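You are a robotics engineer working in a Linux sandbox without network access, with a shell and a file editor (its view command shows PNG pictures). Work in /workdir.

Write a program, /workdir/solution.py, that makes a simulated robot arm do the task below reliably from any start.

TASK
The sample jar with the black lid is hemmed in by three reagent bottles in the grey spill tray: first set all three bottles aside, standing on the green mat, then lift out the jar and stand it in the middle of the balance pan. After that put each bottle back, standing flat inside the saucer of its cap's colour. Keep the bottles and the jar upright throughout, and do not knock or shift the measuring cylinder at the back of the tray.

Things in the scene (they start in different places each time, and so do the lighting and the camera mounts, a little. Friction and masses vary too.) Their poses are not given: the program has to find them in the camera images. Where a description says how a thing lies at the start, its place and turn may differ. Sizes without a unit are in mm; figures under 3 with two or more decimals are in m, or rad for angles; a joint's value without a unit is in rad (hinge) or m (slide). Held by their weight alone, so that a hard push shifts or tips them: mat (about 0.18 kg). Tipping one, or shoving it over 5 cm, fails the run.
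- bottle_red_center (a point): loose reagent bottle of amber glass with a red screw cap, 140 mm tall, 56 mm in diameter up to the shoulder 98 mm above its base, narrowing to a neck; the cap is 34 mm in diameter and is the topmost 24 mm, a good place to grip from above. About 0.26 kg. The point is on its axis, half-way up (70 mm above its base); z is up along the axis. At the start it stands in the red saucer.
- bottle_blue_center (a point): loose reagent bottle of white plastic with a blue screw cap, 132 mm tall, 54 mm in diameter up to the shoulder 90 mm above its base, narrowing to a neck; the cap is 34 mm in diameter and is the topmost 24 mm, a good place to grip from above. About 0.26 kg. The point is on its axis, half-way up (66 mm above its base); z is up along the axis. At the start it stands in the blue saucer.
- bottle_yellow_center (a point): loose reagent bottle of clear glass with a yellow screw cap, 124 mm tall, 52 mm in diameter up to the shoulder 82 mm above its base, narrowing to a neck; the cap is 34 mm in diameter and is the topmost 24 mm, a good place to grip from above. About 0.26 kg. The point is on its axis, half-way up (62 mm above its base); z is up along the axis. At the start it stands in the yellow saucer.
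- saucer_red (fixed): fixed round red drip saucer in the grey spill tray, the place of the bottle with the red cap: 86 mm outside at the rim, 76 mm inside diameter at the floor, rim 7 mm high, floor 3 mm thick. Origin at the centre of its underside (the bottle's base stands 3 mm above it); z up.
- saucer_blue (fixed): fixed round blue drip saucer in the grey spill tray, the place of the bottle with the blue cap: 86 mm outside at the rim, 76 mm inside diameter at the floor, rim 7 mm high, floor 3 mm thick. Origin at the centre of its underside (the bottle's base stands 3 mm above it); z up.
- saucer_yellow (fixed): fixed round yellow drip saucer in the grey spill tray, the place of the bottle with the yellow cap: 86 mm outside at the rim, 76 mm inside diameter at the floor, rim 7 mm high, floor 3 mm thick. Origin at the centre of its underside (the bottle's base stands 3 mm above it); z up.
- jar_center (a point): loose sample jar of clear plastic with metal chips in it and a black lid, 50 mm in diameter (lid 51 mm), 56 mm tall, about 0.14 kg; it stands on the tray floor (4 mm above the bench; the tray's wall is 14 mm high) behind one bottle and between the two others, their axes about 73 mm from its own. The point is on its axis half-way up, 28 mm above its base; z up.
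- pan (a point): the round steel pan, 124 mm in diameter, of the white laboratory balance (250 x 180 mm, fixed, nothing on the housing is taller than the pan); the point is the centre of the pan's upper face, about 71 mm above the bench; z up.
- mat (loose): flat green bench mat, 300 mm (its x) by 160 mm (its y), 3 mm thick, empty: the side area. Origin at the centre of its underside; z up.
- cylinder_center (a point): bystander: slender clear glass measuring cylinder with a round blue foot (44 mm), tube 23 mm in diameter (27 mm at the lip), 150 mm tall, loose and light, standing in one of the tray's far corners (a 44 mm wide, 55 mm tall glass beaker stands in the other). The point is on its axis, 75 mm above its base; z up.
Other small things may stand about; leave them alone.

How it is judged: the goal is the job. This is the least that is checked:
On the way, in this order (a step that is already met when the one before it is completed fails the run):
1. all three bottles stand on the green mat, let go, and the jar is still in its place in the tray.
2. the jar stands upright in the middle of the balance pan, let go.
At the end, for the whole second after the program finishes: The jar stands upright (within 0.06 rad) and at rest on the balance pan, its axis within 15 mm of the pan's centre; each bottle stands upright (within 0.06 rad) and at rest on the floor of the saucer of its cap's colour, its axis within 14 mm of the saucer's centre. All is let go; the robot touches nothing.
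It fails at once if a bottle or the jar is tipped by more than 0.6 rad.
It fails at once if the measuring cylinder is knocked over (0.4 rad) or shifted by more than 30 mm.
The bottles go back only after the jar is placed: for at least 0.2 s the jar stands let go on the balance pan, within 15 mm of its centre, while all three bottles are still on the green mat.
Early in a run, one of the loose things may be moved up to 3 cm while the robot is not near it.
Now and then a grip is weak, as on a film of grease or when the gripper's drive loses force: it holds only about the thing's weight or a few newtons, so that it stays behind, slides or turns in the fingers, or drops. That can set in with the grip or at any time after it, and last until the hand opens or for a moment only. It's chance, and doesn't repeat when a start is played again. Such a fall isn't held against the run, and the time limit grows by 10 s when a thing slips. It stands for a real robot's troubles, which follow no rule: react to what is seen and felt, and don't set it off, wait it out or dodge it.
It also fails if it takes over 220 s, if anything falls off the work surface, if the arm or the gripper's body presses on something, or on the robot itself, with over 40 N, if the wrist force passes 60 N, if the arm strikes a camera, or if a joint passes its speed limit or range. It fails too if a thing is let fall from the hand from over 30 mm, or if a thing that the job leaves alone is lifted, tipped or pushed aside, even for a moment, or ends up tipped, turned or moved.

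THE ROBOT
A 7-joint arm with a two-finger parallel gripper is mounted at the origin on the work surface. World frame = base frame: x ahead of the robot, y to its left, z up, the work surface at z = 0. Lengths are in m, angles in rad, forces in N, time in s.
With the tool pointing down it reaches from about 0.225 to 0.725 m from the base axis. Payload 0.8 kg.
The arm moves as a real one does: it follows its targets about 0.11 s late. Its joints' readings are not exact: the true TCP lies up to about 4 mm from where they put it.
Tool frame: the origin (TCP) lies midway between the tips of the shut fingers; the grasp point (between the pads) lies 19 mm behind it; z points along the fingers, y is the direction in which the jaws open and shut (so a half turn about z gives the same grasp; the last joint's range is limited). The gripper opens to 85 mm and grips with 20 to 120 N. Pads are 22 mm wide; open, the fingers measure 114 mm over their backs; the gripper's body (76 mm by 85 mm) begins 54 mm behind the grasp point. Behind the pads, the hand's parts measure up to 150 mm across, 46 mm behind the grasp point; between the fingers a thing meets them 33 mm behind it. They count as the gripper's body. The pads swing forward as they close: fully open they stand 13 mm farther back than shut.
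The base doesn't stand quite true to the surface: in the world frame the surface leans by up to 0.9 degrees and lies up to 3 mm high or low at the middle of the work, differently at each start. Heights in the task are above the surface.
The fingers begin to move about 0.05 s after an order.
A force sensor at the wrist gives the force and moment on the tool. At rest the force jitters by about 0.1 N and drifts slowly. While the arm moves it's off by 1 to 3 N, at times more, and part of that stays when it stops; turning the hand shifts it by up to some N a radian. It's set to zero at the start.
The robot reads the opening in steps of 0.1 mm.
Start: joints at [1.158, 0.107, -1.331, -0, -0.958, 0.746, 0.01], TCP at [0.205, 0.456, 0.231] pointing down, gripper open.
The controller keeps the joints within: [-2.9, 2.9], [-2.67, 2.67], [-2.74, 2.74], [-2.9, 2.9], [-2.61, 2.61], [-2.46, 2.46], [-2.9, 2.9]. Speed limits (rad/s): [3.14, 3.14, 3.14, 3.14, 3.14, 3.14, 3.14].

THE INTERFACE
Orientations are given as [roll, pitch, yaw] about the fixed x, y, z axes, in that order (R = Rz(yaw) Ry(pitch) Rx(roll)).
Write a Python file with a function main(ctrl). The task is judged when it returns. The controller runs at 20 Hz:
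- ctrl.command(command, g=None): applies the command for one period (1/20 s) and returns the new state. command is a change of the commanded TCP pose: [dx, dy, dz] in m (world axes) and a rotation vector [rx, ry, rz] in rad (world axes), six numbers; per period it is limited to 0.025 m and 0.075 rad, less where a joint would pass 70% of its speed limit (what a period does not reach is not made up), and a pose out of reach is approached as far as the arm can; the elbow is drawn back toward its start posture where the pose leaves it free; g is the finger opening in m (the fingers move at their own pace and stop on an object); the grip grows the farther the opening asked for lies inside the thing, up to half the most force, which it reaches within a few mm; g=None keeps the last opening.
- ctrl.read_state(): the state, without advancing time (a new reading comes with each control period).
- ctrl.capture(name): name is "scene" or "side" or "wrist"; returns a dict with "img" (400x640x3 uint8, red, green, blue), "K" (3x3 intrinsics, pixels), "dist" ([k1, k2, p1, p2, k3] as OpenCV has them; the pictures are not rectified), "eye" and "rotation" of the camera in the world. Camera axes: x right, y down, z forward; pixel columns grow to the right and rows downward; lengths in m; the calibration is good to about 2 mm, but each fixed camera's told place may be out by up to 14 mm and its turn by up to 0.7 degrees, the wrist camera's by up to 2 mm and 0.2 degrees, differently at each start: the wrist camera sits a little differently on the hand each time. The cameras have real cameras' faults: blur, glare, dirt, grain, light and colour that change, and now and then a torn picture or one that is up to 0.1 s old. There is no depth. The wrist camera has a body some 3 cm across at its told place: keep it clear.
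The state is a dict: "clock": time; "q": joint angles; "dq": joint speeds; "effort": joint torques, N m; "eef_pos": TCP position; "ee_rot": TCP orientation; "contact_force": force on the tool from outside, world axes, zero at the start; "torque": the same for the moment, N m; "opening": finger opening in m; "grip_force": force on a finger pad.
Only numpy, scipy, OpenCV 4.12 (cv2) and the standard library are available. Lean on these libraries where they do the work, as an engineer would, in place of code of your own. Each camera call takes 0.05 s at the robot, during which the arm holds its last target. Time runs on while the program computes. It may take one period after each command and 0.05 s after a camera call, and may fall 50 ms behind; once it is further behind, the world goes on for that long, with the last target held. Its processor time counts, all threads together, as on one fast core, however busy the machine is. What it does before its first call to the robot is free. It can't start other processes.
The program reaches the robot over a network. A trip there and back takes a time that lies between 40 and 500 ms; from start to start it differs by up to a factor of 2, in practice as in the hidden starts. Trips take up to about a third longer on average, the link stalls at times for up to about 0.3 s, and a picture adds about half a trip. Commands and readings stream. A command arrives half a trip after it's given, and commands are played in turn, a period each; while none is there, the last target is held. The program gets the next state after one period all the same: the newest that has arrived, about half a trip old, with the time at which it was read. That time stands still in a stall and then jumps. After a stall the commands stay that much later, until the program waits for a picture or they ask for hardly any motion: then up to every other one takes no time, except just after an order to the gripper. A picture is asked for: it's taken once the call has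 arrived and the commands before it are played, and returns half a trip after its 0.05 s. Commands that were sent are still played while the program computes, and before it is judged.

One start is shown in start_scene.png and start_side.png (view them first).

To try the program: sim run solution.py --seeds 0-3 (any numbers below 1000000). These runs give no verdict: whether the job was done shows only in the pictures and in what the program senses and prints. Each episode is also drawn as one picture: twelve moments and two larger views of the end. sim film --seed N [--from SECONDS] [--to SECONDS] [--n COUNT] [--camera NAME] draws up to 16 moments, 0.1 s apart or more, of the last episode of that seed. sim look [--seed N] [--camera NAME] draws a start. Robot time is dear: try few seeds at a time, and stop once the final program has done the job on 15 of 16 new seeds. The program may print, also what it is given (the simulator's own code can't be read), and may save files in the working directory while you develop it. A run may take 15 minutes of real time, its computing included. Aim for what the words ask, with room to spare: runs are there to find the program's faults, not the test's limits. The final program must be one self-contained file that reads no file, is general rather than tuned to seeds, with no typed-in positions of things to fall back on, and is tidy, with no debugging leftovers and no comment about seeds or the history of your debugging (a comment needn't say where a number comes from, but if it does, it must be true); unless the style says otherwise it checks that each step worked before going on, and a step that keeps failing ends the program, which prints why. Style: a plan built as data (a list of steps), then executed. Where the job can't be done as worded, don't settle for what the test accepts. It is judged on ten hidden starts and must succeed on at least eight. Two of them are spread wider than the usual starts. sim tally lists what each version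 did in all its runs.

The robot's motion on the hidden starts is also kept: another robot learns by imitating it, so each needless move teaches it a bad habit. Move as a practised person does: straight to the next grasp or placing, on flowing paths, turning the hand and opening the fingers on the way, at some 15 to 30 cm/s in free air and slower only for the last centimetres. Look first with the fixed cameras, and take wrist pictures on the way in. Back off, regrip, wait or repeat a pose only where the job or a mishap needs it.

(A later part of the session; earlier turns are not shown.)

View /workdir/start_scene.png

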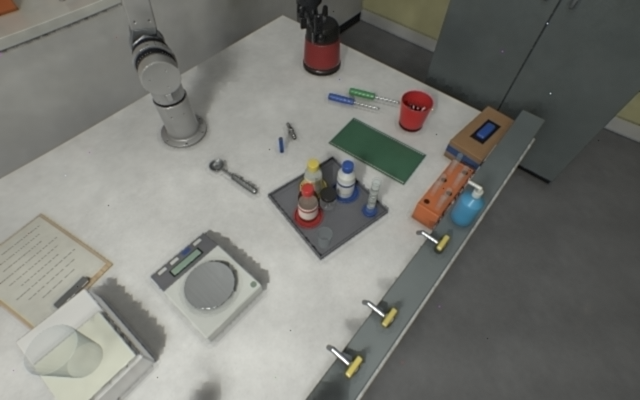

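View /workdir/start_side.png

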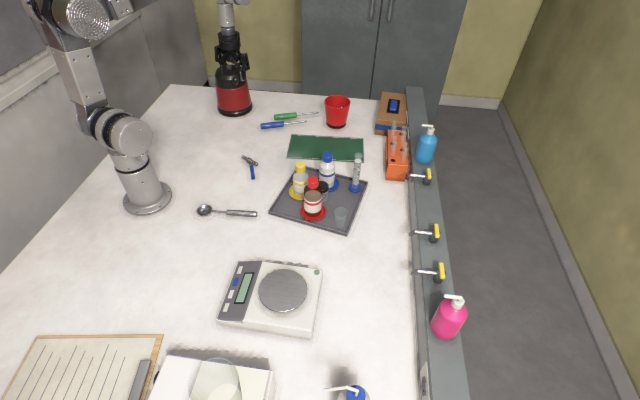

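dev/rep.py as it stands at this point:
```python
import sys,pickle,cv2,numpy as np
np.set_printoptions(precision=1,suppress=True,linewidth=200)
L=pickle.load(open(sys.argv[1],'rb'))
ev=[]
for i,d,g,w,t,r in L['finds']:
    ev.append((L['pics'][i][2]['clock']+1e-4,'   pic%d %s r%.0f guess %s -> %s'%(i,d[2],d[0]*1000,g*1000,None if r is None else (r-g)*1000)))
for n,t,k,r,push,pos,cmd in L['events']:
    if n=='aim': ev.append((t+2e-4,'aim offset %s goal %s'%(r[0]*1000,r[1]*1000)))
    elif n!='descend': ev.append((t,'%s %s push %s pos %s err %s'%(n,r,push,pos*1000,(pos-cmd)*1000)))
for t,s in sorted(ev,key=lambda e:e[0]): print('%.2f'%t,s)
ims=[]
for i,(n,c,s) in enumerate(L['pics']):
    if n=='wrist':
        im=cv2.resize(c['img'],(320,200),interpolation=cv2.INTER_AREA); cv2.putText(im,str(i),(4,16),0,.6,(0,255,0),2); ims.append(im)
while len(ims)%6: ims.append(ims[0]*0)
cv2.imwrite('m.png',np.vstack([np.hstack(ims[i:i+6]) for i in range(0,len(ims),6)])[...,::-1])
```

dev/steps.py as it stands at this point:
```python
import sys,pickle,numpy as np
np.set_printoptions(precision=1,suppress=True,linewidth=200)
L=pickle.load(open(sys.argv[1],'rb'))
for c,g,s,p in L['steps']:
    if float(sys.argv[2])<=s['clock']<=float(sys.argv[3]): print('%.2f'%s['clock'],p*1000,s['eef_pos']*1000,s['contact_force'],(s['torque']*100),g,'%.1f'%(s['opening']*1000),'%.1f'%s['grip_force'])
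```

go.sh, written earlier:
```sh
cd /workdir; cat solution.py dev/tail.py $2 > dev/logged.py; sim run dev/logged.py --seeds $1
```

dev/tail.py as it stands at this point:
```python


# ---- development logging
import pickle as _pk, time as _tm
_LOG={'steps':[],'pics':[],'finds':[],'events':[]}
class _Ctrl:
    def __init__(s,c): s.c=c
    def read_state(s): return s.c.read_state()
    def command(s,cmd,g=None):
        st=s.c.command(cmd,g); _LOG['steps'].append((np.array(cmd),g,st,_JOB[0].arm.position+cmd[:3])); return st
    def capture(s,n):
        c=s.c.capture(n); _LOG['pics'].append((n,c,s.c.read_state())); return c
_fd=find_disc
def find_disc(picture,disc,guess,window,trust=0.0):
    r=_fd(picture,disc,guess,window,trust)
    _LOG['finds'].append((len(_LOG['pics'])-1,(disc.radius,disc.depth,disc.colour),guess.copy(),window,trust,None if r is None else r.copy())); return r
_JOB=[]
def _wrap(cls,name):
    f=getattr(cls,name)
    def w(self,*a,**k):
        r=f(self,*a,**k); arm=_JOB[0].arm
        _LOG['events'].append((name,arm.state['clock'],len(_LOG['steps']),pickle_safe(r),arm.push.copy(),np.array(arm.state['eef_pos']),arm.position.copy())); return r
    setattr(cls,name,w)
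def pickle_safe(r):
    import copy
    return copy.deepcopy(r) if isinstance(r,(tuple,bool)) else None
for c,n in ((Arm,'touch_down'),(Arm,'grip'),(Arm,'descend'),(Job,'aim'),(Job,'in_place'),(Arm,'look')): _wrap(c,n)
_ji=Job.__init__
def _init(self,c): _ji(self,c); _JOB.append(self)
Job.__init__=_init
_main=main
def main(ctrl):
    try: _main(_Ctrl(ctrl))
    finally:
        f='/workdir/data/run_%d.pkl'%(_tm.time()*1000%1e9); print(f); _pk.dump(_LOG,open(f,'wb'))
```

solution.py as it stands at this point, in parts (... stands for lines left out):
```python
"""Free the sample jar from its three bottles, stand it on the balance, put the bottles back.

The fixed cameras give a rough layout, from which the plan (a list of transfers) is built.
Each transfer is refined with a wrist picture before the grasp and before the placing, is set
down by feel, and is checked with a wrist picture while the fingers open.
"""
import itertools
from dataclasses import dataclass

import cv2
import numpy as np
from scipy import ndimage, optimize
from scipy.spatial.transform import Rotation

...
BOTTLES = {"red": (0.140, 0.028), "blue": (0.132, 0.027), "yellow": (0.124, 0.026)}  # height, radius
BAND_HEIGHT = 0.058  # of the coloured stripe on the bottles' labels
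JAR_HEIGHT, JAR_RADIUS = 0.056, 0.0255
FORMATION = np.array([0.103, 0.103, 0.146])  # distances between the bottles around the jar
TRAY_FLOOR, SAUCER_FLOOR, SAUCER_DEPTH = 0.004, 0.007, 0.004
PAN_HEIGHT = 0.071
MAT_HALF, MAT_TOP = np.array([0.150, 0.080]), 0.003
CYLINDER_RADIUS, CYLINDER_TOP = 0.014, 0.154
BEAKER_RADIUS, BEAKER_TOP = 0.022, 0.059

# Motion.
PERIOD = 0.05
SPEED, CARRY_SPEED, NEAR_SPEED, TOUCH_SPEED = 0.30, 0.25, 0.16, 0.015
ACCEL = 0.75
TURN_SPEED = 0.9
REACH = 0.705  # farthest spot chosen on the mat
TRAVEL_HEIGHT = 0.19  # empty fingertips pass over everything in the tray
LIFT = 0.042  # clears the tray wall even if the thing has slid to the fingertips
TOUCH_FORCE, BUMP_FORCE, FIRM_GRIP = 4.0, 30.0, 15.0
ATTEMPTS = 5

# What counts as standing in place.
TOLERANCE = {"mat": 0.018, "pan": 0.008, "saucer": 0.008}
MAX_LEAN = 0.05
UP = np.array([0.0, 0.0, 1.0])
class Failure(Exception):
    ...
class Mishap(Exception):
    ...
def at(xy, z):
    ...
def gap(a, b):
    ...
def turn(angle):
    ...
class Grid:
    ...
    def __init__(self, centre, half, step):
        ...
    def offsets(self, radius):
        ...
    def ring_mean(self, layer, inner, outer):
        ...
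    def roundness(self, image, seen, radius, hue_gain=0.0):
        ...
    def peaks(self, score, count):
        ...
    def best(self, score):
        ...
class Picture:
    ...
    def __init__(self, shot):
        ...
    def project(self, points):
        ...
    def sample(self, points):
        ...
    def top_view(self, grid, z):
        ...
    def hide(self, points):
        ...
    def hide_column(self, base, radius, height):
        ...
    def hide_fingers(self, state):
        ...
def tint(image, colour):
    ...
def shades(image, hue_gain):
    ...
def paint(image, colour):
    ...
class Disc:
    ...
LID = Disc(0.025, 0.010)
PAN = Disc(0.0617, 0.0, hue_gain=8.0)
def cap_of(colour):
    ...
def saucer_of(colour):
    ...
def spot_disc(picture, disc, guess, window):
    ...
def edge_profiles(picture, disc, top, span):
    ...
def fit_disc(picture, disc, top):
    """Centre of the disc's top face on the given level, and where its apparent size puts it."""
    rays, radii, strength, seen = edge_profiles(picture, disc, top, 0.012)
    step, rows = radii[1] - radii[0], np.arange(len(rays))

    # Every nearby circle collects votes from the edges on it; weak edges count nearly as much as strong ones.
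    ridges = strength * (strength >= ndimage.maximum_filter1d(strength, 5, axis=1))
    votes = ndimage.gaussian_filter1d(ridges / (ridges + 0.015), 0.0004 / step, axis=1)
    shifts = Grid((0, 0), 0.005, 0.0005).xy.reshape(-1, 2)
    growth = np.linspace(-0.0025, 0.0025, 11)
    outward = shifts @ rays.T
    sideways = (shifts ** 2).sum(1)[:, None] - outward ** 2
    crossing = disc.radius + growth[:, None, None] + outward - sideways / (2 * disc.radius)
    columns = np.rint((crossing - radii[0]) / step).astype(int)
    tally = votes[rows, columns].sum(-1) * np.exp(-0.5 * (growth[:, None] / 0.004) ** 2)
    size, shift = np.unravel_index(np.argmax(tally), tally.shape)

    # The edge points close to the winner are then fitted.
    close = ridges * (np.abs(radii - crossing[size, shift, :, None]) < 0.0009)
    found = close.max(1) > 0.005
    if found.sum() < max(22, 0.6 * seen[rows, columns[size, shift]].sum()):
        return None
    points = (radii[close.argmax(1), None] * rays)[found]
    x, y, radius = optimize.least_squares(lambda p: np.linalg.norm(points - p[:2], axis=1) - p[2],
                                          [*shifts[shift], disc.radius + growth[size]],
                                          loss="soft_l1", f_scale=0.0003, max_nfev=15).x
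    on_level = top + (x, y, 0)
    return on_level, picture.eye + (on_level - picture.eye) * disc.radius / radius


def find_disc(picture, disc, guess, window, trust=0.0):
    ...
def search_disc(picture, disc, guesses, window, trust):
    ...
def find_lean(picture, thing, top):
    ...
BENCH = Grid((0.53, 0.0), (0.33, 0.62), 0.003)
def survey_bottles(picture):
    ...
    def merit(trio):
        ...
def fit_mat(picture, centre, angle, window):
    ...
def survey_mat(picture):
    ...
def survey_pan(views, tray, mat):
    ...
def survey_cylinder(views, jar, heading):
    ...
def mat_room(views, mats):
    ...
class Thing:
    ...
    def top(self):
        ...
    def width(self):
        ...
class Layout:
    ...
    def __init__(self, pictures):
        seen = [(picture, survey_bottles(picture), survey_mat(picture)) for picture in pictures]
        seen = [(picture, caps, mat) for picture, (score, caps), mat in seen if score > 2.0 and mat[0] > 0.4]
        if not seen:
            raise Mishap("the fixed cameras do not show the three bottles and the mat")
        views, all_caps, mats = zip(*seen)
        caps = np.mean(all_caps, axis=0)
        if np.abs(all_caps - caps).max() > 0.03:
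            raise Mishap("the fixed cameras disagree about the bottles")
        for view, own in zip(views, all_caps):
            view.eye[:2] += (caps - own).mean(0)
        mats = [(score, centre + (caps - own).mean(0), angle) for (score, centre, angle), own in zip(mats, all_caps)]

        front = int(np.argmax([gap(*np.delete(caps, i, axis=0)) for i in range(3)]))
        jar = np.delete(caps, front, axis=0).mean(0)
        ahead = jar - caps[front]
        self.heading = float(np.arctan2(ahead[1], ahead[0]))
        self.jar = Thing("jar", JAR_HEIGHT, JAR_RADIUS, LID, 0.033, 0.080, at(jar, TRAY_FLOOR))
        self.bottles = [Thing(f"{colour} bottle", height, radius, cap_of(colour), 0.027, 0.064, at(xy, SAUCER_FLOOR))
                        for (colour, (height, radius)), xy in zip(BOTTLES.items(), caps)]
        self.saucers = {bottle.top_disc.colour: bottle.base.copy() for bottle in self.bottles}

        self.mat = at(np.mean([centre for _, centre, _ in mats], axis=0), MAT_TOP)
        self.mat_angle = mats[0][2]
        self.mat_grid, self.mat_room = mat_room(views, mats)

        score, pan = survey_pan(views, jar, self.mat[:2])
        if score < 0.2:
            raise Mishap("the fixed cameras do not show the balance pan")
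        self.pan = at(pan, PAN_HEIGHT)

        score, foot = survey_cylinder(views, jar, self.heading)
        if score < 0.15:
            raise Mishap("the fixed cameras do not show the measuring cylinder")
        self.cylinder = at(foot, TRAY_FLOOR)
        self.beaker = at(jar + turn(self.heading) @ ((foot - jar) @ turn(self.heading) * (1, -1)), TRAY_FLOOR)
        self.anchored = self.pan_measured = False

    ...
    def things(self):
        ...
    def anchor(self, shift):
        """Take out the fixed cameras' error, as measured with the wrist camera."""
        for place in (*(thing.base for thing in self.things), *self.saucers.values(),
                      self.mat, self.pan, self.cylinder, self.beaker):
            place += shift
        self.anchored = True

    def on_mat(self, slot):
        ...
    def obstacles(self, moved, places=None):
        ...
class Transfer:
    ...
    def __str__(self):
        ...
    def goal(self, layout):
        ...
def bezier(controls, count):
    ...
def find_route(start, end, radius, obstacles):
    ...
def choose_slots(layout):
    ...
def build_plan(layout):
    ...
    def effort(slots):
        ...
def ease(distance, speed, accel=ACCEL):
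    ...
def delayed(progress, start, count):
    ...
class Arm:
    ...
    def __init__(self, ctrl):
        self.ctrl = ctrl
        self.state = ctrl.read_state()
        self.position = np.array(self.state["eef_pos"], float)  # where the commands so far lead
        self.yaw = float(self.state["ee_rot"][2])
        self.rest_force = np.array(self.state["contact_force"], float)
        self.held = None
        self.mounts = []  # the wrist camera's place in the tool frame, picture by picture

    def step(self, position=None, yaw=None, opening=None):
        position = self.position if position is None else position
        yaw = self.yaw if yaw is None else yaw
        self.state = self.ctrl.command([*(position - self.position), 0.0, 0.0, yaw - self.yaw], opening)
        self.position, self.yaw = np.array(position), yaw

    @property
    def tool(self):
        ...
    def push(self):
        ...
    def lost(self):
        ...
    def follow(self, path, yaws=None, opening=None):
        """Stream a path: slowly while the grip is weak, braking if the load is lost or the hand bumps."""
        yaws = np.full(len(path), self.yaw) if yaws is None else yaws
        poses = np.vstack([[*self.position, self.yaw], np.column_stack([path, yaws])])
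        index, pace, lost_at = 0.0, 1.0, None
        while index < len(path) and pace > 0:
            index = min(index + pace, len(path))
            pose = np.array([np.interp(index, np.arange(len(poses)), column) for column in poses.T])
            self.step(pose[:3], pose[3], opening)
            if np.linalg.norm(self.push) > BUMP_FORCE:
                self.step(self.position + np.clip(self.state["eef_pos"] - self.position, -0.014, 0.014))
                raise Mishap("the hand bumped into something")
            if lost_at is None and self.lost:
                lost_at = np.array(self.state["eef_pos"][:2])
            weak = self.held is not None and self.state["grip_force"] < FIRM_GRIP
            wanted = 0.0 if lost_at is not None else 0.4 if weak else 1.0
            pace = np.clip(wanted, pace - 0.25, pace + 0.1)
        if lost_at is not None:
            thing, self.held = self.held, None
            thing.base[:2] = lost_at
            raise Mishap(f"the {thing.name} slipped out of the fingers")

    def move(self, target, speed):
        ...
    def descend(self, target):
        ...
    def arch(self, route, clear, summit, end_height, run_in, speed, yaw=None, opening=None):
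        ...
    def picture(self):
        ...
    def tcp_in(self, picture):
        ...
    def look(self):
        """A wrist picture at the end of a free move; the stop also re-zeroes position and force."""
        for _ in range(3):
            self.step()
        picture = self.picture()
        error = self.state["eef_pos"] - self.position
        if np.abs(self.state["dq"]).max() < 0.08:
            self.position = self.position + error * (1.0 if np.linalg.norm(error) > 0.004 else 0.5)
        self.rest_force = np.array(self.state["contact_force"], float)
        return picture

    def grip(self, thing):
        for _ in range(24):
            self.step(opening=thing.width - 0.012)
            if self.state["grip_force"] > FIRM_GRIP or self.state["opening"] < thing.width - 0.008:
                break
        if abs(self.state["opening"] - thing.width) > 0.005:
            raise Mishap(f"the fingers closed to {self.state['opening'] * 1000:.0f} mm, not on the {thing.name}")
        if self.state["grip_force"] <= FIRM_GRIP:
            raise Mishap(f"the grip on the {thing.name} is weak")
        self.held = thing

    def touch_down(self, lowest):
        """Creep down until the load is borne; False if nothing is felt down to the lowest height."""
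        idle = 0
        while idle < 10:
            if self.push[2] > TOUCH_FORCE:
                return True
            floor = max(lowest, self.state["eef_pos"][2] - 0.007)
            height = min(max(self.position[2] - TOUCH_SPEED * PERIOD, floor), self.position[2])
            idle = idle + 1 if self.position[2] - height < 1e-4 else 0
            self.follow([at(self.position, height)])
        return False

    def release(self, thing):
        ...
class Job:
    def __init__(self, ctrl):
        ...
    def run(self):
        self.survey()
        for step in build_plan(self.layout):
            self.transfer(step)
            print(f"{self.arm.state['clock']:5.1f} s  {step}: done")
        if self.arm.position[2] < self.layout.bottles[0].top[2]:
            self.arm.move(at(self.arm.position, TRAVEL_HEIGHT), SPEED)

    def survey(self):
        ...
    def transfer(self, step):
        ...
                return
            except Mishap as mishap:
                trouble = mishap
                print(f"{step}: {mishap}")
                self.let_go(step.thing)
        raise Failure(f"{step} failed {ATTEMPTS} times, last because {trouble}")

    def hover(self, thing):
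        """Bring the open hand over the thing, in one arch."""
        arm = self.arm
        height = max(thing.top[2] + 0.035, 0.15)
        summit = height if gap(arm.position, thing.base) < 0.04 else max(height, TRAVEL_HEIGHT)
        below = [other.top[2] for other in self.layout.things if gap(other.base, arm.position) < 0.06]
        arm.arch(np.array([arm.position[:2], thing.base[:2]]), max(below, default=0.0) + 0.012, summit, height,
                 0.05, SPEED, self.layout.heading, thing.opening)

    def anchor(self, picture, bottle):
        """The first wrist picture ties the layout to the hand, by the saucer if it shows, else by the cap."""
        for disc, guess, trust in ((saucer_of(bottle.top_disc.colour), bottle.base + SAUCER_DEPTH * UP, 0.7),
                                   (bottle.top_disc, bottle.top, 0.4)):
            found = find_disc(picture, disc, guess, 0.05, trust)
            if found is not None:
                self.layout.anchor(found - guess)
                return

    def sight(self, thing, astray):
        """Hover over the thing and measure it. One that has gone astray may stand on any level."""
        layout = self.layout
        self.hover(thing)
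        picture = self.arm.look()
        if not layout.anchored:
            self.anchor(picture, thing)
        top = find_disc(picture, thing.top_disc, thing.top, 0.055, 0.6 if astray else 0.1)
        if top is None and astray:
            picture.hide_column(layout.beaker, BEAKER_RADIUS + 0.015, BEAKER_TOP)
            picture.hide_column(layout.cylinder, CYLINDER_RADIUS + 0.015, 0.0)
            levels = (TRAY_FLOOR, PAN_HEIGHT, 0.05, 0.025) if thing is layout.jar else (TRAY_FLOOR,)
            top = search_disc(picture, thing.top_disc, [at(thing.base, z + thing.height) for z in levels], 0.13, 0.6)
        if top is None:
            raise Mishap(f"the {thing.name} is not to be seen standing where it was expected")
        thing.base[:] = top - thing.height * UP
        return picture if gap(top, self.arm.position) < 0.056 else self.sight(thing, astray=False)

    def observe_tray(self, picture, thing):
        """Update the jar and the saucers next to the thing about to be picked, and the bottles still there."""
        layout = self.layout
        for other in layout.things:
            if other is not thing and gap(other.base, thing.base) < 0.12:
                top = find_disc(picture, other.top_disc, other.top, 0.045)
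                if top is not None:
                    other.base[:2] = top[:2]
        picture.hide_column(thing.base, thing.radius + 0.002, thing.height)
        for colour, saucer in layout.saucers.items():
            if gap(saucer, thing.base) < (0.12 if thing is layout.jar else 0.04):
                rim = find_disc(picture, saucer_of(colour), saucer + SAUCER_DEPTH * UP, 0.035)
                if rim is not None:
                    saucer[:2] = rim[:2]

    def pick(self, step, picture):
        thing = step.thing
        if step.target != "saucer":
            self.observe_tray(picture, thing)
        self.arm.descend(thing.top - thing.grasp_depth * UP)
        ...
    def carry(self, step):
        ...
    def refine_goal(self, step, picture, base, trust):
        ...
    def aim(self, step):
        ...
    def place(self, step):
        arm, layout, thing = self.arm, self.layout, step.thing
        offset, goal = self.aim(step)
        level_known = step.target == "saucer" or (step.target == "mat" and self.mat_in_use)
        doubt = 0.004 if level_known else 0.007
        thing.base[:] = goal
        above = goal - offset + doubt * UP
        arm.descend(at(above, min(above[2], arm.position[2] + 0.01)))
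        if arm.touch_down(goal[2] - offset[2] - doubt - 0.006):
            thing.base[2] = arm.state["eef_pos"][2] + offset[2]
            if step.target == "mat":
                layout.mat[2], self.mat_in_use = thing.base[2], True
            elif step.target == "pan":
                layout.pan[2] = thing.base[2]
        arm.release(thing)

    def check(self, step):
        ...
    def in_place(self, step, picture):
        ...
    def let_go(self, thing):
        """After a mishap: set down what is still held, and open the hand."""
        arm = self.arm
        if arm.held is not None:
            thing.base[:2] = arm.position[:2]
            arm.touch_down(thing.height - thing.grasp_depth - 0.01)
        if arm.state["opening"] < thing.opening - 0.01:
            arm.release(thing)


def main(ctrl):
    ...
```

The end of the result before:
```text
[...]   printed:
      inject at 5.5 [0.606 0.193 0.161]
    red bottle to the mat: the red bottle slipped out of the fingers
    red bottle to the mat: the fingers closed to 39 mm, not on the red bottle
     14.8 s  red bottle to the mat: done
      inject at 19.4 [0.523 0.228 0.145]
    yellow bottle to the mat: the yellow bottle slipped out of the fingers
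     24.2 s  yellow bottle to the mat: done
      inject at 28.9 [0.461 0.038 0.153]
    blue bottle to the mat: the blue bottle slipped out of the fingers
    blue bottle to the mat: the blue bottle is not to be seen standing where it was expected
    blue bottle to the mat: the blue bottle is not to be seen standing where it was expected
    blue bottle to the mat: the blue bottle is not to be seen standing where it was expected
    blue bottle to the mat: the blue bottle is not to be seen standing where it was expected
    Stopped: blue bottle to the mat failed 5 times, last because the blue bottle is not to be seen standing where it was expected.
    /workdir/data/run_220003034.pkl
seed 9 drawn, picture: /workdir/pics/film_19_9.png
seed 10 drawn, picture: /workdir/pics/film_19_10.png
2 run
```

```bash
cd /workdir; sim film --seed 9 --from 5.4 --to 7.0 --n 16 --camera side; sim film --seed 10 --from 28.7 --to 30.3 --n 16 --camera side; python3 dev/rep.py data/run_220003034.pkl | awk '$1>5 && $1<15'; ls -t pics | head -2
```

View /workdir/m.png

```text
picture: /workdir/pics/part_0_9.png
picture: /workdir/pics/part_1_10.png
7.62 look None push [0. 0. 0.] pos [608.9 256.7 183.3] err [ 0.6 -0.1  1. ]
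7.62    pic3 red r16 guess [607.6 257.  146.3] -> None
7.62    pic3 red r16 guess [607.6 257.  144. ] -> [ -0.5 -64.1  -8.4]
8.54 look None push [0. 0. 0.] pos [607.3 192.8 170.5] err [ 0.1 -0.  -0.1]
8.54 in_place False push [0. 0. 0.] pos [607.3 192.8 170.5] err [ 0.1 -0.  -0.1]
8.54    pic4 red r16 guess [607.1 192.9 135.6] -> [0.  1.5 0.5]
10.57 look None push [0. 0. 0.] pos [606.6 194.4 171. ] err [-0.3 -0.  -0.1]
10.57 in_place False push [0. 0. 0.] pos [606.6 194.4 171. ] err [-0.3 -0.  -0.1]
10.58    pic5 red r16 guess [607.1 194.4 136.1] -> [2.  1.4 2.8]
11.51 grip None push [-1.   0.2  5.5] pos [609.6 195.5 111.6] err [ 0.5 -0.4 -0.3]
12.96 look None push [0. 0. 0.] pos [611.1 330.3 133.3] err [ 0.2 -0.1 -0. ]
12.96    pic6 red r16 guess [610.2 330.3 158.5] -> [-2.6  0.9 -0.2]
12.96 aim offset [  -2.6    0.9 -113.2] goal [618.7 310.5   2.3]
14.33 touch_down True push [-1.5 -0.8  5. ] pos [621.8 309.7 115.5] err [0.6 0.1 5.4]
14.77 in_place None push [-0.8 -0.1  1.9] pos [621.3 309.5 113.4] err [ 0.1 -0.1 -2.2]
14.77    pic7 red r16 guess [618.7 310.5 142.4] -> [2.1 1.5 0. ]
part_1_10.png
part_0_9.png
```

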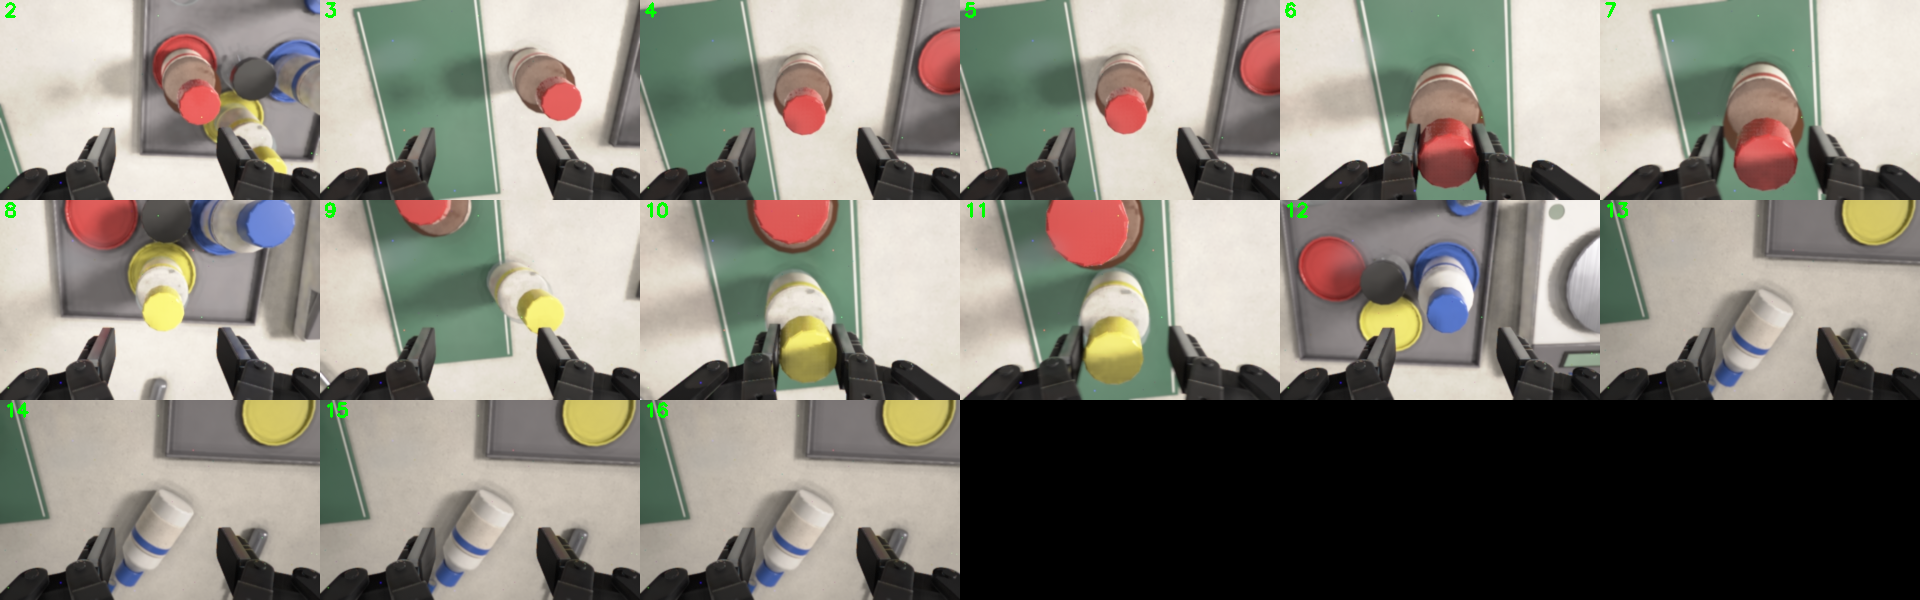

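View /workdir/pics/part_0_9.png

View /workdir/pics/part_1_10.png

```bash
cd /workdir; python3 dev/steps.py data/run_220003034.pkl 8.5 10.0 | cut -c1-130; python3 dev/rep.py data/run_219980010.pkl; cp m.png m2.png
```

View /workdir/m2.png

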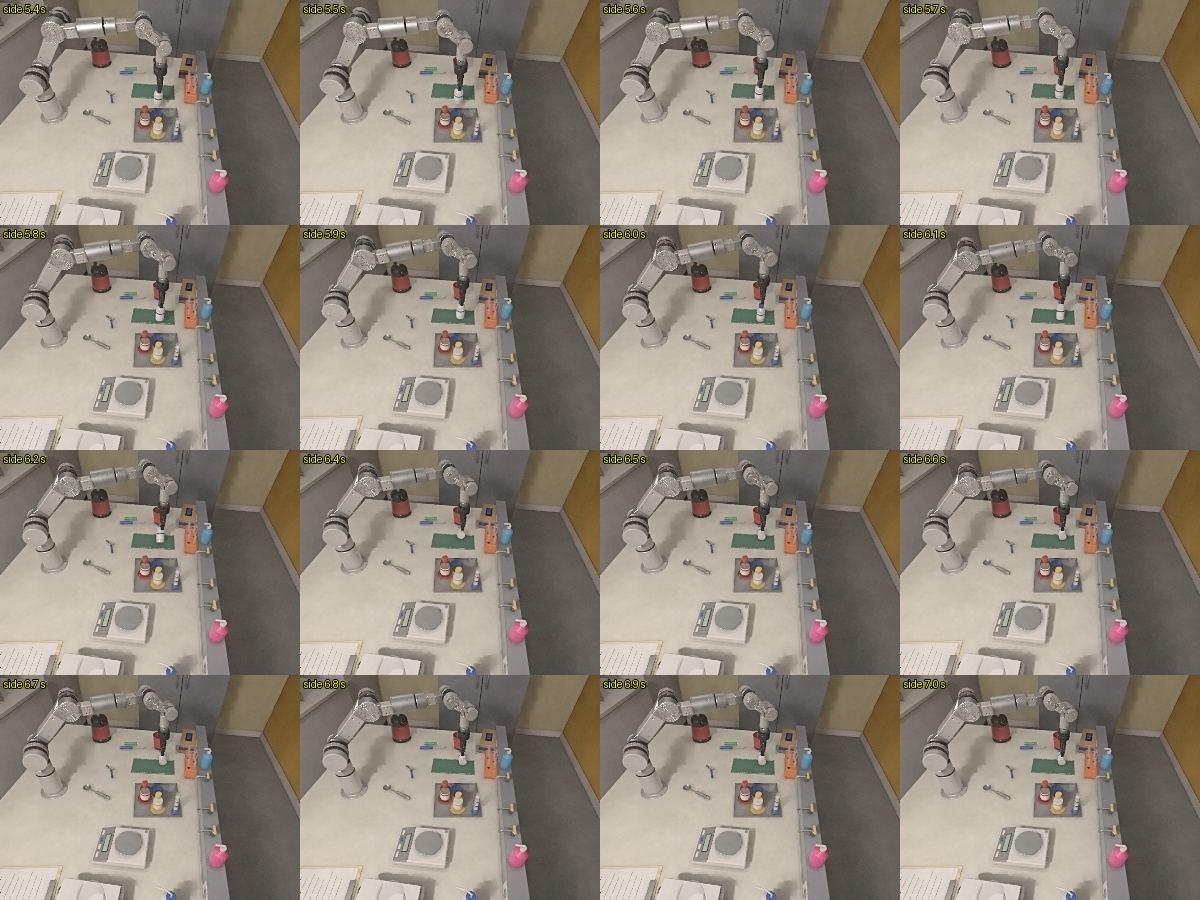

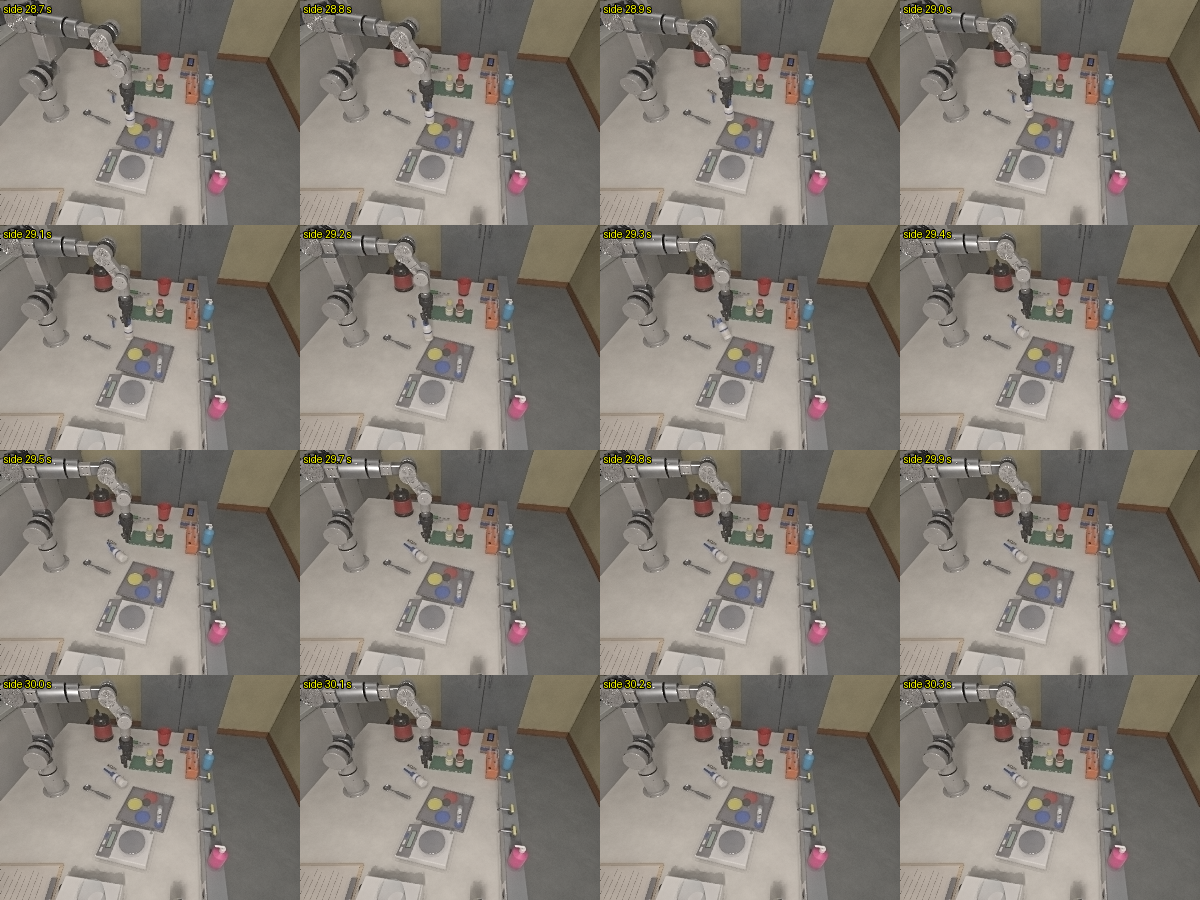

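```text
8.59 [607.2 193.6 169.5] [606.9 192.4 170.1] [1.8 1.5 0.1] [-8.4  5.6 -0.2] 0.064 64.0 0.0
8.63 [607.1 194.4 165.7] [606.8 192.8 170.1] [1.6 1.9 0.3] [-6.   6.4  0.2] 0.064 64.0 0.0
8.68 [607.1 194.4 159.1] [606.8 193.2 170.3] [1.7 2.1 0. ] [-3.3  6.8  0. ] 0.064 64.0 0.0
8.73 [607.1 194.4 151.4] [606.9 193.  170.3] [1.9 1.8 0.2] [-6.2  6.3 -0.9] 0.064 64.0 0.0
8.79 [607.1 194.4 143.7] [607.3 193.1 169.7] [1.9 1.2 0.2] [-6.8  3.6 -1.3] 0.064 64.0 0.0
8.83 [607.1 194.4 136. ] [607.4 193.8 168.1] [1.5 2.  0.6] [-5.8  6.   0.7] 0.064 64.0 0.0
8.89 [607.1 194.4 128.3] [607.6 194.8 162.6] [0.7 2.6 0.7] [-2.8  4.8  0.3] 0.064 64.0 0.0
8.93 [607.1 194.4 120.6] [607.4 194.9 157.8] [1.5 3.  0.3] [-1.7  4.1  0.9] 0.064 64.0 0.0
8.97 [607.1 194.4 114. ] [606.6 194.5 149.1] [1.7 2.3 0.1] [-5.6  4.7  2.1] 0.064 64.0 0.0
9.03 [607.1 194.4 110.2] [605.7 193.9 138.5] [ 2.1  2.3 -0.3] [-6.   5.3  0.6] 0.064 64.0 0.0
9.09 [607.1 194.4 109.1] [605.3 194.1 128.8] [1.8 2.  0. ] [-3.8  6.4  1.2] 0.064 64.0 0.0
9.14 [607.1 194.4 109.1] [605.5 194.3 121.4] [2.5 2.9 0.3] [-3.   4.5 -0.4] 0.020399999999999998 64.0 0.0
9.18 [607.1 194.4 109.1] [605.6 194.2 115.7] [ 2.7  1.8 -0.8] [-3.8  3.5  0.7] 0.020399999999999998 64.0 0.0
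9.23 [607.1 194.4 109.1] [605.1 193.8 110. ] [ 2.4  1.1 -0.9] [-4.6  4.3  0.5] 0.020399999999999998 64.0 0.0
9.29 [607.1 194.4 109.1] [604.4 193.7 106.3] [ 1.8  1.6 -2. ] [-4.7  5.8 -0.2] 0.020399999999999998 60.5 0.0
9.32 [607.1 194.4 109.1] [604.6 193.9 106. ] [ 1.6  1.4 -1.7] [-4.   7.2  0.7] 0.020399999999999998 55.8 0.0
9.39 [607.1 194.4 109.1] [606.4 194.4 107.7] [1.8 1.4 0.1] [-3.8  3.9  1.2] 0.020399999999999998 45.9 0.0
9.44 [607.1 194.4 109.1] [607.  194.3 108.5] [1.6 1.9 6.3] [-29.2  15.3  -0.3] 0.020399999999999998 38.6 25.1
9.48 [607.1 194.4 109.1] [607.2 194.2 108.7] [2.3 0.9 4.3] [-14.8   8.   -0.3] 0.064 36.5 48.0
9.53 [607.1 194.4 109.1] [607.2 194.4 108.7] [1.9 1.1 4.7] [-29.6   8.9  -1.5] 0.064 36.5 48.1
9.59 [607.1 194.4 109.1] [607.2 194.3 108.7] [1.5 1.7 5.1] [-13.   17.7   0.5] 0.064 36.5 48.3
9.62 [607.1 194.4 109.1] [607.2 194.4 108.5] [1.9 1.7 1.7] [-4.7  4.5 -0.4] 0.064 37.9 24.7
9.68 [607.1 194.4 109.7] [607.1 194.7 107.5] [ 2.7  3.  -0.2] [ 1.3 -0.1 -0.7] 0.064 46.1 0.0
9.73 [607.1 194.4 112. ] [606.1 194.3 106.8] [ 1.8  1.7 -0.4] [-6.3  7.8  0.7] 0.064 53.4 0.0
9.78 [607.1 194.4 117.2] [606.3 194.2 107.1] [ 1.8  1.3 -0.1] [-6.9  4.7 -0.3] 0.064 60.8 0.0
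9.82 [607.1 194.4 125.2] [606.7 194.3 107.8] [1.6 1.9 0.4] [-4.5  3.8  0.1] 0.064 63.8 0.0
9.88 [607.1 194.4 135. ] [606.7 194.5 107.9] [1.7 1.9 0.2] [-5.   4.1 -0.9] 0.064 64.0 0.0
9.94 [607.1 194.4 145.3] [605.7 194.2 108. ] [ 1.7  1.8 -1. ] [-2.5  3.3 -0.2] 0.064 64.0 0.0
9.97 [607.1 194.4 155.1] [604.6 193.8 109.3] [ 1.8  1.6 -1.6] [-5.5  6.5  1. ] 0.064 64.0 0.0
3.46 look None push [0. 0. 0.] pos [624.8  91.9 182.4] err [0. 0. 0.]
3.46    pic2 blue r43 guess [623.  87.  11.] -> [ 11.6 -11.1  -2.6]
3.46    pic2 blue r16 guess [634.6  75.9 136.4] -> [0.7 3.7 0.3]
3.46    pic2 red r16 guess [574.6  -5.1 144.4] -> None
3.46    pic2 None r25 guess [645.1   4.6  57.4] -> [-1.1 -1.4  0. ]
3.46    pic2 blue r43 guess [634.6  75.9   8.4] -> [ 0. -0.  0.]
4.62 grip None push [-2.3  3.5 11.7] pos [636.8  80.1 111.5] err [1.4 0.5 1.8]
6.58 look None push [0. 0. 0.] pos [646.  290.6 124.5] err [0.4 0.  0.5]
6.58    pic3 blue r16 guess [646.4 290.6 153.3] -> None
6.58    pic3 blue r16 guess [646.4 290.6 138.3] -> None
6.58 aim offset [   0.    0. -105.] goal [645.3 290.6   0.4]
7.87 look None push [0. 0. 0.] pos [647.3 290.7 170. ] err [ 0.5 -0.   1.3]
7.87    pic4 blue r16 guess [646.2 290.7 132.4] -> None
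7.87    pic4 blue r16 guess [646.2 290.7 136. ] -> None
8.40 look None push [0. 0. 0.] pos [646.  290.6 166.3] err [-0.1 -0.1 -0.6]
8.40    pic5 blue r16 guess [646.2 290.7 132.4] -> None
8.40    pic5 blue r16 guess [646.2 290.7 136. ] -> None
8.92 look None push [0. 0. 0.] pos [646.5 290.9 167.5] err [0.2 0.1 0.1]
8.92    pic6 blue r16 guess [646.2 290.7 132.4] -> None
8.92    pic6 blue r16 guess [646.2 290.7 136. ] -> None
9.47 look None push [0. 0. 0.] pos [646.6 291.  168.4] err [0.2 0.1 0.5]
9.47    pic7 blue r16 guess [646.2 290.7 132.4] -> None
9.47    pic7 blue r16 guess [646.2 290.7 136. ] -> None
```

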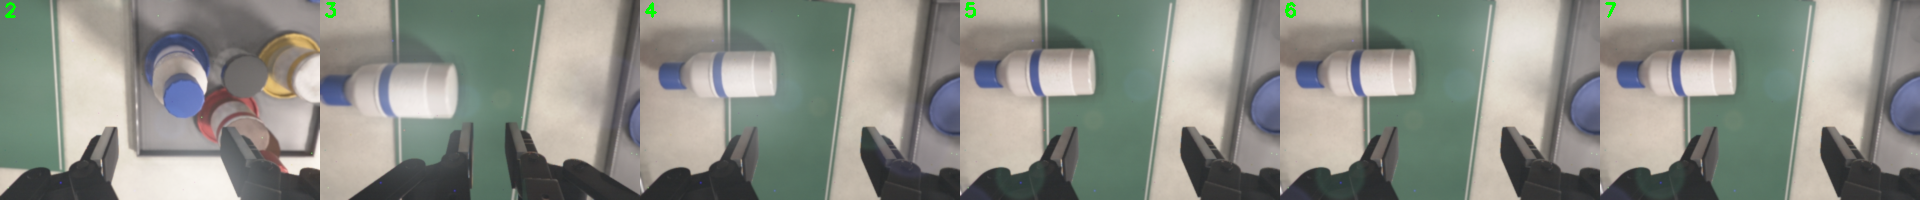

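```bash
cd /workdir; cat > dev/patch6.py <<'E'
s=open('solution.py').read()
def rep(a,b):
    global s
    assert s.count(a)==1,a
    s=s.replace(a,b)
def block(a,b,new):
    global s
    i=s.index(a); j=s.index(b,i) if b else len(s)
    s=s[:i]+new+s[j:]
rep("cap_of(colour), 0.027, 0.064","cap_of(colour), 0.025, 0.064")
rep("LIFT = 0.042","LIFT = 0.040")
rep("0.30, 0.25, 0.16, 0.015","0.30, 0.23, 0.16, 0.015")
rep("0.6 * seen[rows","0.55 * seen[rows")
rep('''        self.position, self.yaw = np.array(position), yaw
''','''        self.position, self.yaw = np.array(position), yaw
        if self.held is not None and self.state["grip_force"] > 0.5:
            self.held.base[:2] = self.state["eef_pos"][:2]
''')
block("        index, pace, lost_at","    def move(",'''        index, pace = 0.0, 1.0
        while index < len(path) and pace > 0:
            index = min(index + pace, len(path))
            pose = np.array([np.interp(index, np.arange(len(poses)), column) for column in poses.T])
            self.step(pose[:3], pose[3], opening)
            if np.linalg.norm(self.push) > BUMP_FORCE:
                self.back_off()
                raise Mishap("the hand bumped into something")
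            weak = self.held is not None and self.state["grip_force"] < FIRM_GRIP
            pace = np.clip(0.0 if self.lost else 0.4 if weak else 1.0, pace - 0.25, pace + 0.1)
        self.check_load()

    def back_off(self):
        """Bring the command back to where the hand was stopped."""
        stopped = np.array(self.state["eef_pos"])
        for _ in range(10):
            self.step(self.position + np.clip(stopped - self.position, -0.014, 0.014))

    def check_load(self):
        if self.lost:
            thing, self.held = self.held, None
            raise Mishap(f"the {thing.name} slipped out of the fingers")

''')
rep('''        self.rest_force = np.array(self.state["contact_force"], float)
        return picture
''','''        self.rest_force = np.array(self.state["contact_force"], float)
        self.check_load()
        return picture
''')
block("    def grip(","    def touch_down",'''    def grip(self, thing):
        """Close until the fingers press firmly at the thing's width."""
        for _ in range(24):
            self.step(opening=thing.width - 0.012)
            excess = self.state["opening"] - thing.width
            if abs(excess) < 0.004 and self.state["grip_force"] > FIRM_GRIP:
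                self.held = thing
                return
            if excess < -0.008:
                break
        raise Mishap(f"no firm grip on the {thing.name} (opening {self.state['opening'] * 1000:.0f} mm, "
                     f"force {self.state['grip_force']:.0f} N)")

''')
rep('''        if self.arm.position[2] < self.layout.bottles[0].top[2]:
            self.arm.move(at(self.arm.position, TRAVEL_HEIGHT), SPEED)
''','''        self.arm.move(at(self.arm.position, TRAVEL_HEIGHT), SPEED)
''')
rep('''        self.anchored = self.pan_measured = False
''','''        self.level = 0.0  # of the bench around the tray
        self.anchored = self.pan_measured = False
''')
rep('''        self.anchored = True
''','''        self.level, self.anchored = shift[2], True
''')
rep('''    def hover(self, thing):''','''    def hover(self, thing, higher=0.0):''')
rep("height = max(thing.top[2] + 0.035, 0.15)","height = max(thing.top[2] + 0.035, 0.15) + higher")
block("    def anchor(self, picture","    def observe_tray",'''    def anchor(self, picture, bottle):
        """The first wrist picture ties the layout to the hand: by the saucer, which cannot have moved, or the cap."""
        top = find_disc(picture, bottle.top_disc, bottle.top, 0.06, 0.4)
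        if top is not None:
            shift = top - bottle.top
            around = copy.deepcopy(picture)
            around.hide_column(bottle.base + shift, bottle.radius + 0.002, bottle.height - 0.04)
            guess = bottle.base + SAUCER_DEPTH * UP
            rim = find_disc(around, saucer_of(bottle.top_disc.colour), guess + shift[2] * UP, 0.05, 0.45)
            self.layout.anchor(shift if rim is None else rim - guess)

    def locate(self, picture, thing, astray):
        """The centre of the thing's top, or None. One that has gone astray may stand anywhere near."""
        layout = self.layout
        if not astray:
            return find_disc(picture, thing.top_disc, thing.top, 0.06, 0.1)
        floor = layout.level + TRAY_FLOOR
        if thing is layout.jar:
            picture.hide_column(layout.beaker, BEAKER_RADIUS + 0.008, BEAKER_TOP)
            picture.hide_column(layout.cylinder, CYLINDER_RADIUS + 0.015, 0.0)
            levels, trust = np.linspace(floor, layout.pan[2], 4), 0.6
            levels = levels[::-1] if gap(thing.base, layout.pan) < PAN.radius else levels
        else:
            levels, trust = [floor], 0.25
        guesses = [at(thing.base, level + thing.height) for level in levels]
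        top = search_disc(picture, thing.top_disc, guesses, 0.05, trust)
        return search_disc(picture, thing.top_disc, guesses, 0.14, trust) if top is None else top

    def sight(self, thing, astray):
        """Hover over the thing and measure it; look from higher up if it does not show."""
        for higher in (0.0, 0.06):
            self.hover(thing, higher)
            picture = self.arm.look()
            if not self.layout.anchored:
                self.anchor(picture, thing)
            top = self.locate(picture, thing, astray or higher > 0)
            if top is not None:
                thing.base[:] = top - thing.height * UP
                return picture
        raise Mishap(f"the {thing.name} is not to be seen standing where it was expected")

''')
rep("import itertools\n","import copy\nimport itertools\n")
rep("saucer + SAUCER_DEPTH * UP, 0.035)\n                if rim is not None:\n                    saucer[:2] = rim[:2]",
    "saucer + SAUCER_DEPTH * UP, 0.035, 0.4 * in_full)\n                if rim is not None:\n                    saucer[:] = rim - SAUCER_DEPTH * UP")
rep('''        for colour, saucer in layout.saucers.items():
            if gap(saucer, thing.base) < (0.12 if thing is layout.jar else 0.04):''','''        in_full = thing is layout.jar  # with the bottles gone, all three saucers show whole
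        for colour, saucer in layout.saucers.items():
            if gap(saucer, thing.base) < (0.12 if in_full else 0.04):''')
rep('''            thing.base[:2] = arm.position[:2]
''','')
rep('''        thing.base[:] = goal
        above''','''        thing.base[2] = goal[2]
        above''')
open('solution.py','w').write(s)
E
python3 dev/patch6.py
python3 - <<'E'
import pickle,glob,numpy as np
Q=[];P=[]
for f in glob.glob('/workdir/data/run_*'):
    for c,g,s,p in pickle.load(open(f,'rb'))['steps']: Q.append(s['q']);P.append(s['eef_pos'])
Q=np.array(Q);P=np.array(P);r=np.hypot(P[:,0],P[:,1])
np.set_printoptions(precision=2,suppress=True)
print(Q.min(0),Q.max(0))
for rr in (.5,.6,.68,.7,.72): 
    i=np.argmin(np.abs(r-rr)+np.abs(P[:,2]-.17)); print(round(r[i],3),P[i,2].round(3),Q[i])
E
sed -i 's/^_WHEN=.*/_WHEN={0:5,1:999,2:8,3:30,4:999,5:999,6:4}/' dev/inject.py; bash dev/go.sh 11 dev/inject.py; bash dev/go.sh 12-15
```

```text
[-0.73 -0.   -1.6  -0.01 -0.98  0.52 -0.71] [ 1.16  0.93 -0.47  0.01 -0.55  1.18  0.95]
0.501 0.165 [ 0.51  0.13 -1.46 -0.   -0.92  0.64  0.69]
0.6 0.167 [ 0.03  0.43 -1.12 -0.   -0.81  0.78  0.16]
0.681 0.166 [ 0.6   0.69 -0.8  -0.   -0.69  0.96  0.67]
0.7 0.171 [ 0.54  0.79 -0.65 -0.   -0.66  1.05  0.38]
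0.72 0.168 [ 0.14  0.85 -0.57  0.   -0.61  1.1   0.36]
seed 11: ran (48.2 s, 1.17 s of it while the program computed)
  peaks (forces smoothed over 0.04 s; joint_speed as a share of its limit): {'wrist_N': 30.8, 'joint_speed': 0.3}
  printed:
      inject at 5.3 [ 0.603 -0.142  0.136]
    red bottle to the mat: the red bottle slipped out of the fingers
     12.2 s  red bottle to the mat: done
     19.1 s  blue bottle to the mat: done
      inject at 22.9 [0.622 0.009 0.14 ]
    yellow bottle to the mat: the yellow bottle slipped out of the fingers
     30.0 s  yellow bottle to the mat: done
      inject at 35.0 [0.571 0.166 0.133]
    jar to the pan: the jar slipped out of the fingers
    jar to the pan: no firm grip on the jar (opening 38 mm, force 0 N)
    jar to the pan: no firm grip on the jar (opening 41 mm, force 0 N)
    jar to the pan: no firm grip on the jar (opening 38 mm, force 13 N)
    jar to the pan: the jar is not to be seen standing where it was expected
    Stopped: jar to the pan failed 5 times, last because the jar is not to be seen standing where it was expected.
    /workdir/data/run_220163184.pkl
seed 11 drawn, picture: /workdir/pics/film_20_11.png
1 run
seed 12: ran (61.91 s, 0.39 s of it while the program computed)
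  peaks (forces smoothed over 0.04 s; joint_speed as a share of its limit): {'wrist_N': 10.84, 'joint_speed': 0.29}
  printed:
      9.2 s  blue bottle to the mat: done
    red bottle to the mat: the red bottle slipped out of the fingers
     19.3 s  red bottle to the mat: done
     27.4 s  yellow bottle to the mat: done
     36.1 s  jar to the pan: done
     45.1 s  yellow bottle to the saucer: done
     52.7 s  red bottle to the saucer: done
     59.8 s  blue bottle to the saucer: done
    Job done.
    /workdir/data/run_220235606.pkl
seed 13: ran (55.81 s, 0.47 s of it while the program computed)
  peaks (forces smoothed over 0.04 s; joint_speed as a share of its limit): {'wrist_N': 10.23, 'joint_speed': 0.24}
  printed:
      8.6 s  blue bottle to the mat: done
     15.6 s  red bottle to the mat: done
     23.5 s  yellow bottle to the mat: done
     31.3 s  jar to the pan: done
     39.7 s  yellow bottle to the saucer: done
     46.8 s  red bottle to the saucer: done
     53.8 s  blue bottle to the saucer: done
    Job done.
    /workdir/data/run_220224013.pkl
seed 14: ran (58.98 s, 0.37 s of it while the program computed)
  peaks (forces smoothed over 0.04 s; joint_speed as a share of its limit): {'wrist_N': 14.2, 'joint_speed': 0.27}
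  printed:
      9.1 s  red bottle to the mat: done
     16.4 s  yellow bottle to the mat: done
     24.7 s  blue bottle to the mat: done
     32.9 s  jar to the pan: done
     41.5 s  blue bottle to the saucer: done
    yellow bottle to the saucer: the yellow bottle did not show between the open fingers
     50.0 s  yellow bottle to the saucer: done
     56.9 s  red bottle to the saucer: done
    Job done.
    /workdir/data/run_220228781.pkl
seed 15: ran (42.61 s, 0.74 s of it while the program computed)
  peaks (forces smoothed over 0.04 s; joint_speed as a share of its limit): {'wrist_N': 10.38, 'joint_speed': 0.33}
  printed:
      8.8 s  red bottle to the mat: done
     16.6 s  blue bottle to the mat: done
     25.1 s  yellow bottle to the mat: done
    jar to the pan: no firm grip on the jar (opening 38 mm, force 0 N)
    jar to the pan: no firm grip on the jar (opening 39 mm, force 0 N)
    jar to the pan: no firm grip on the jar (opening 39 mm, force 0 N)
    jar to the pan: no firm grip on the jar (opening 38 mm, force 0 N)
    jar to the pan: no firm grip on the jar (opening 38 mm, force 0 N)
    Stopped: jar to the pan failed 5 times, last because no firm grip on the jar (opening 38 mm, force 0 N).
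    /workdir/data/run_220209464.pkl
seed 12 drawn, picture: /workdir/pics/film_24_12.png
seed 13 drawn, picture: /workdir/pics/film_24_13.png
seed 14 drawn, picture: /workdir/pics/film_24_14.png
seed 15 drawn, picture: /workdir/pics/film_24_15.png
4 run
```

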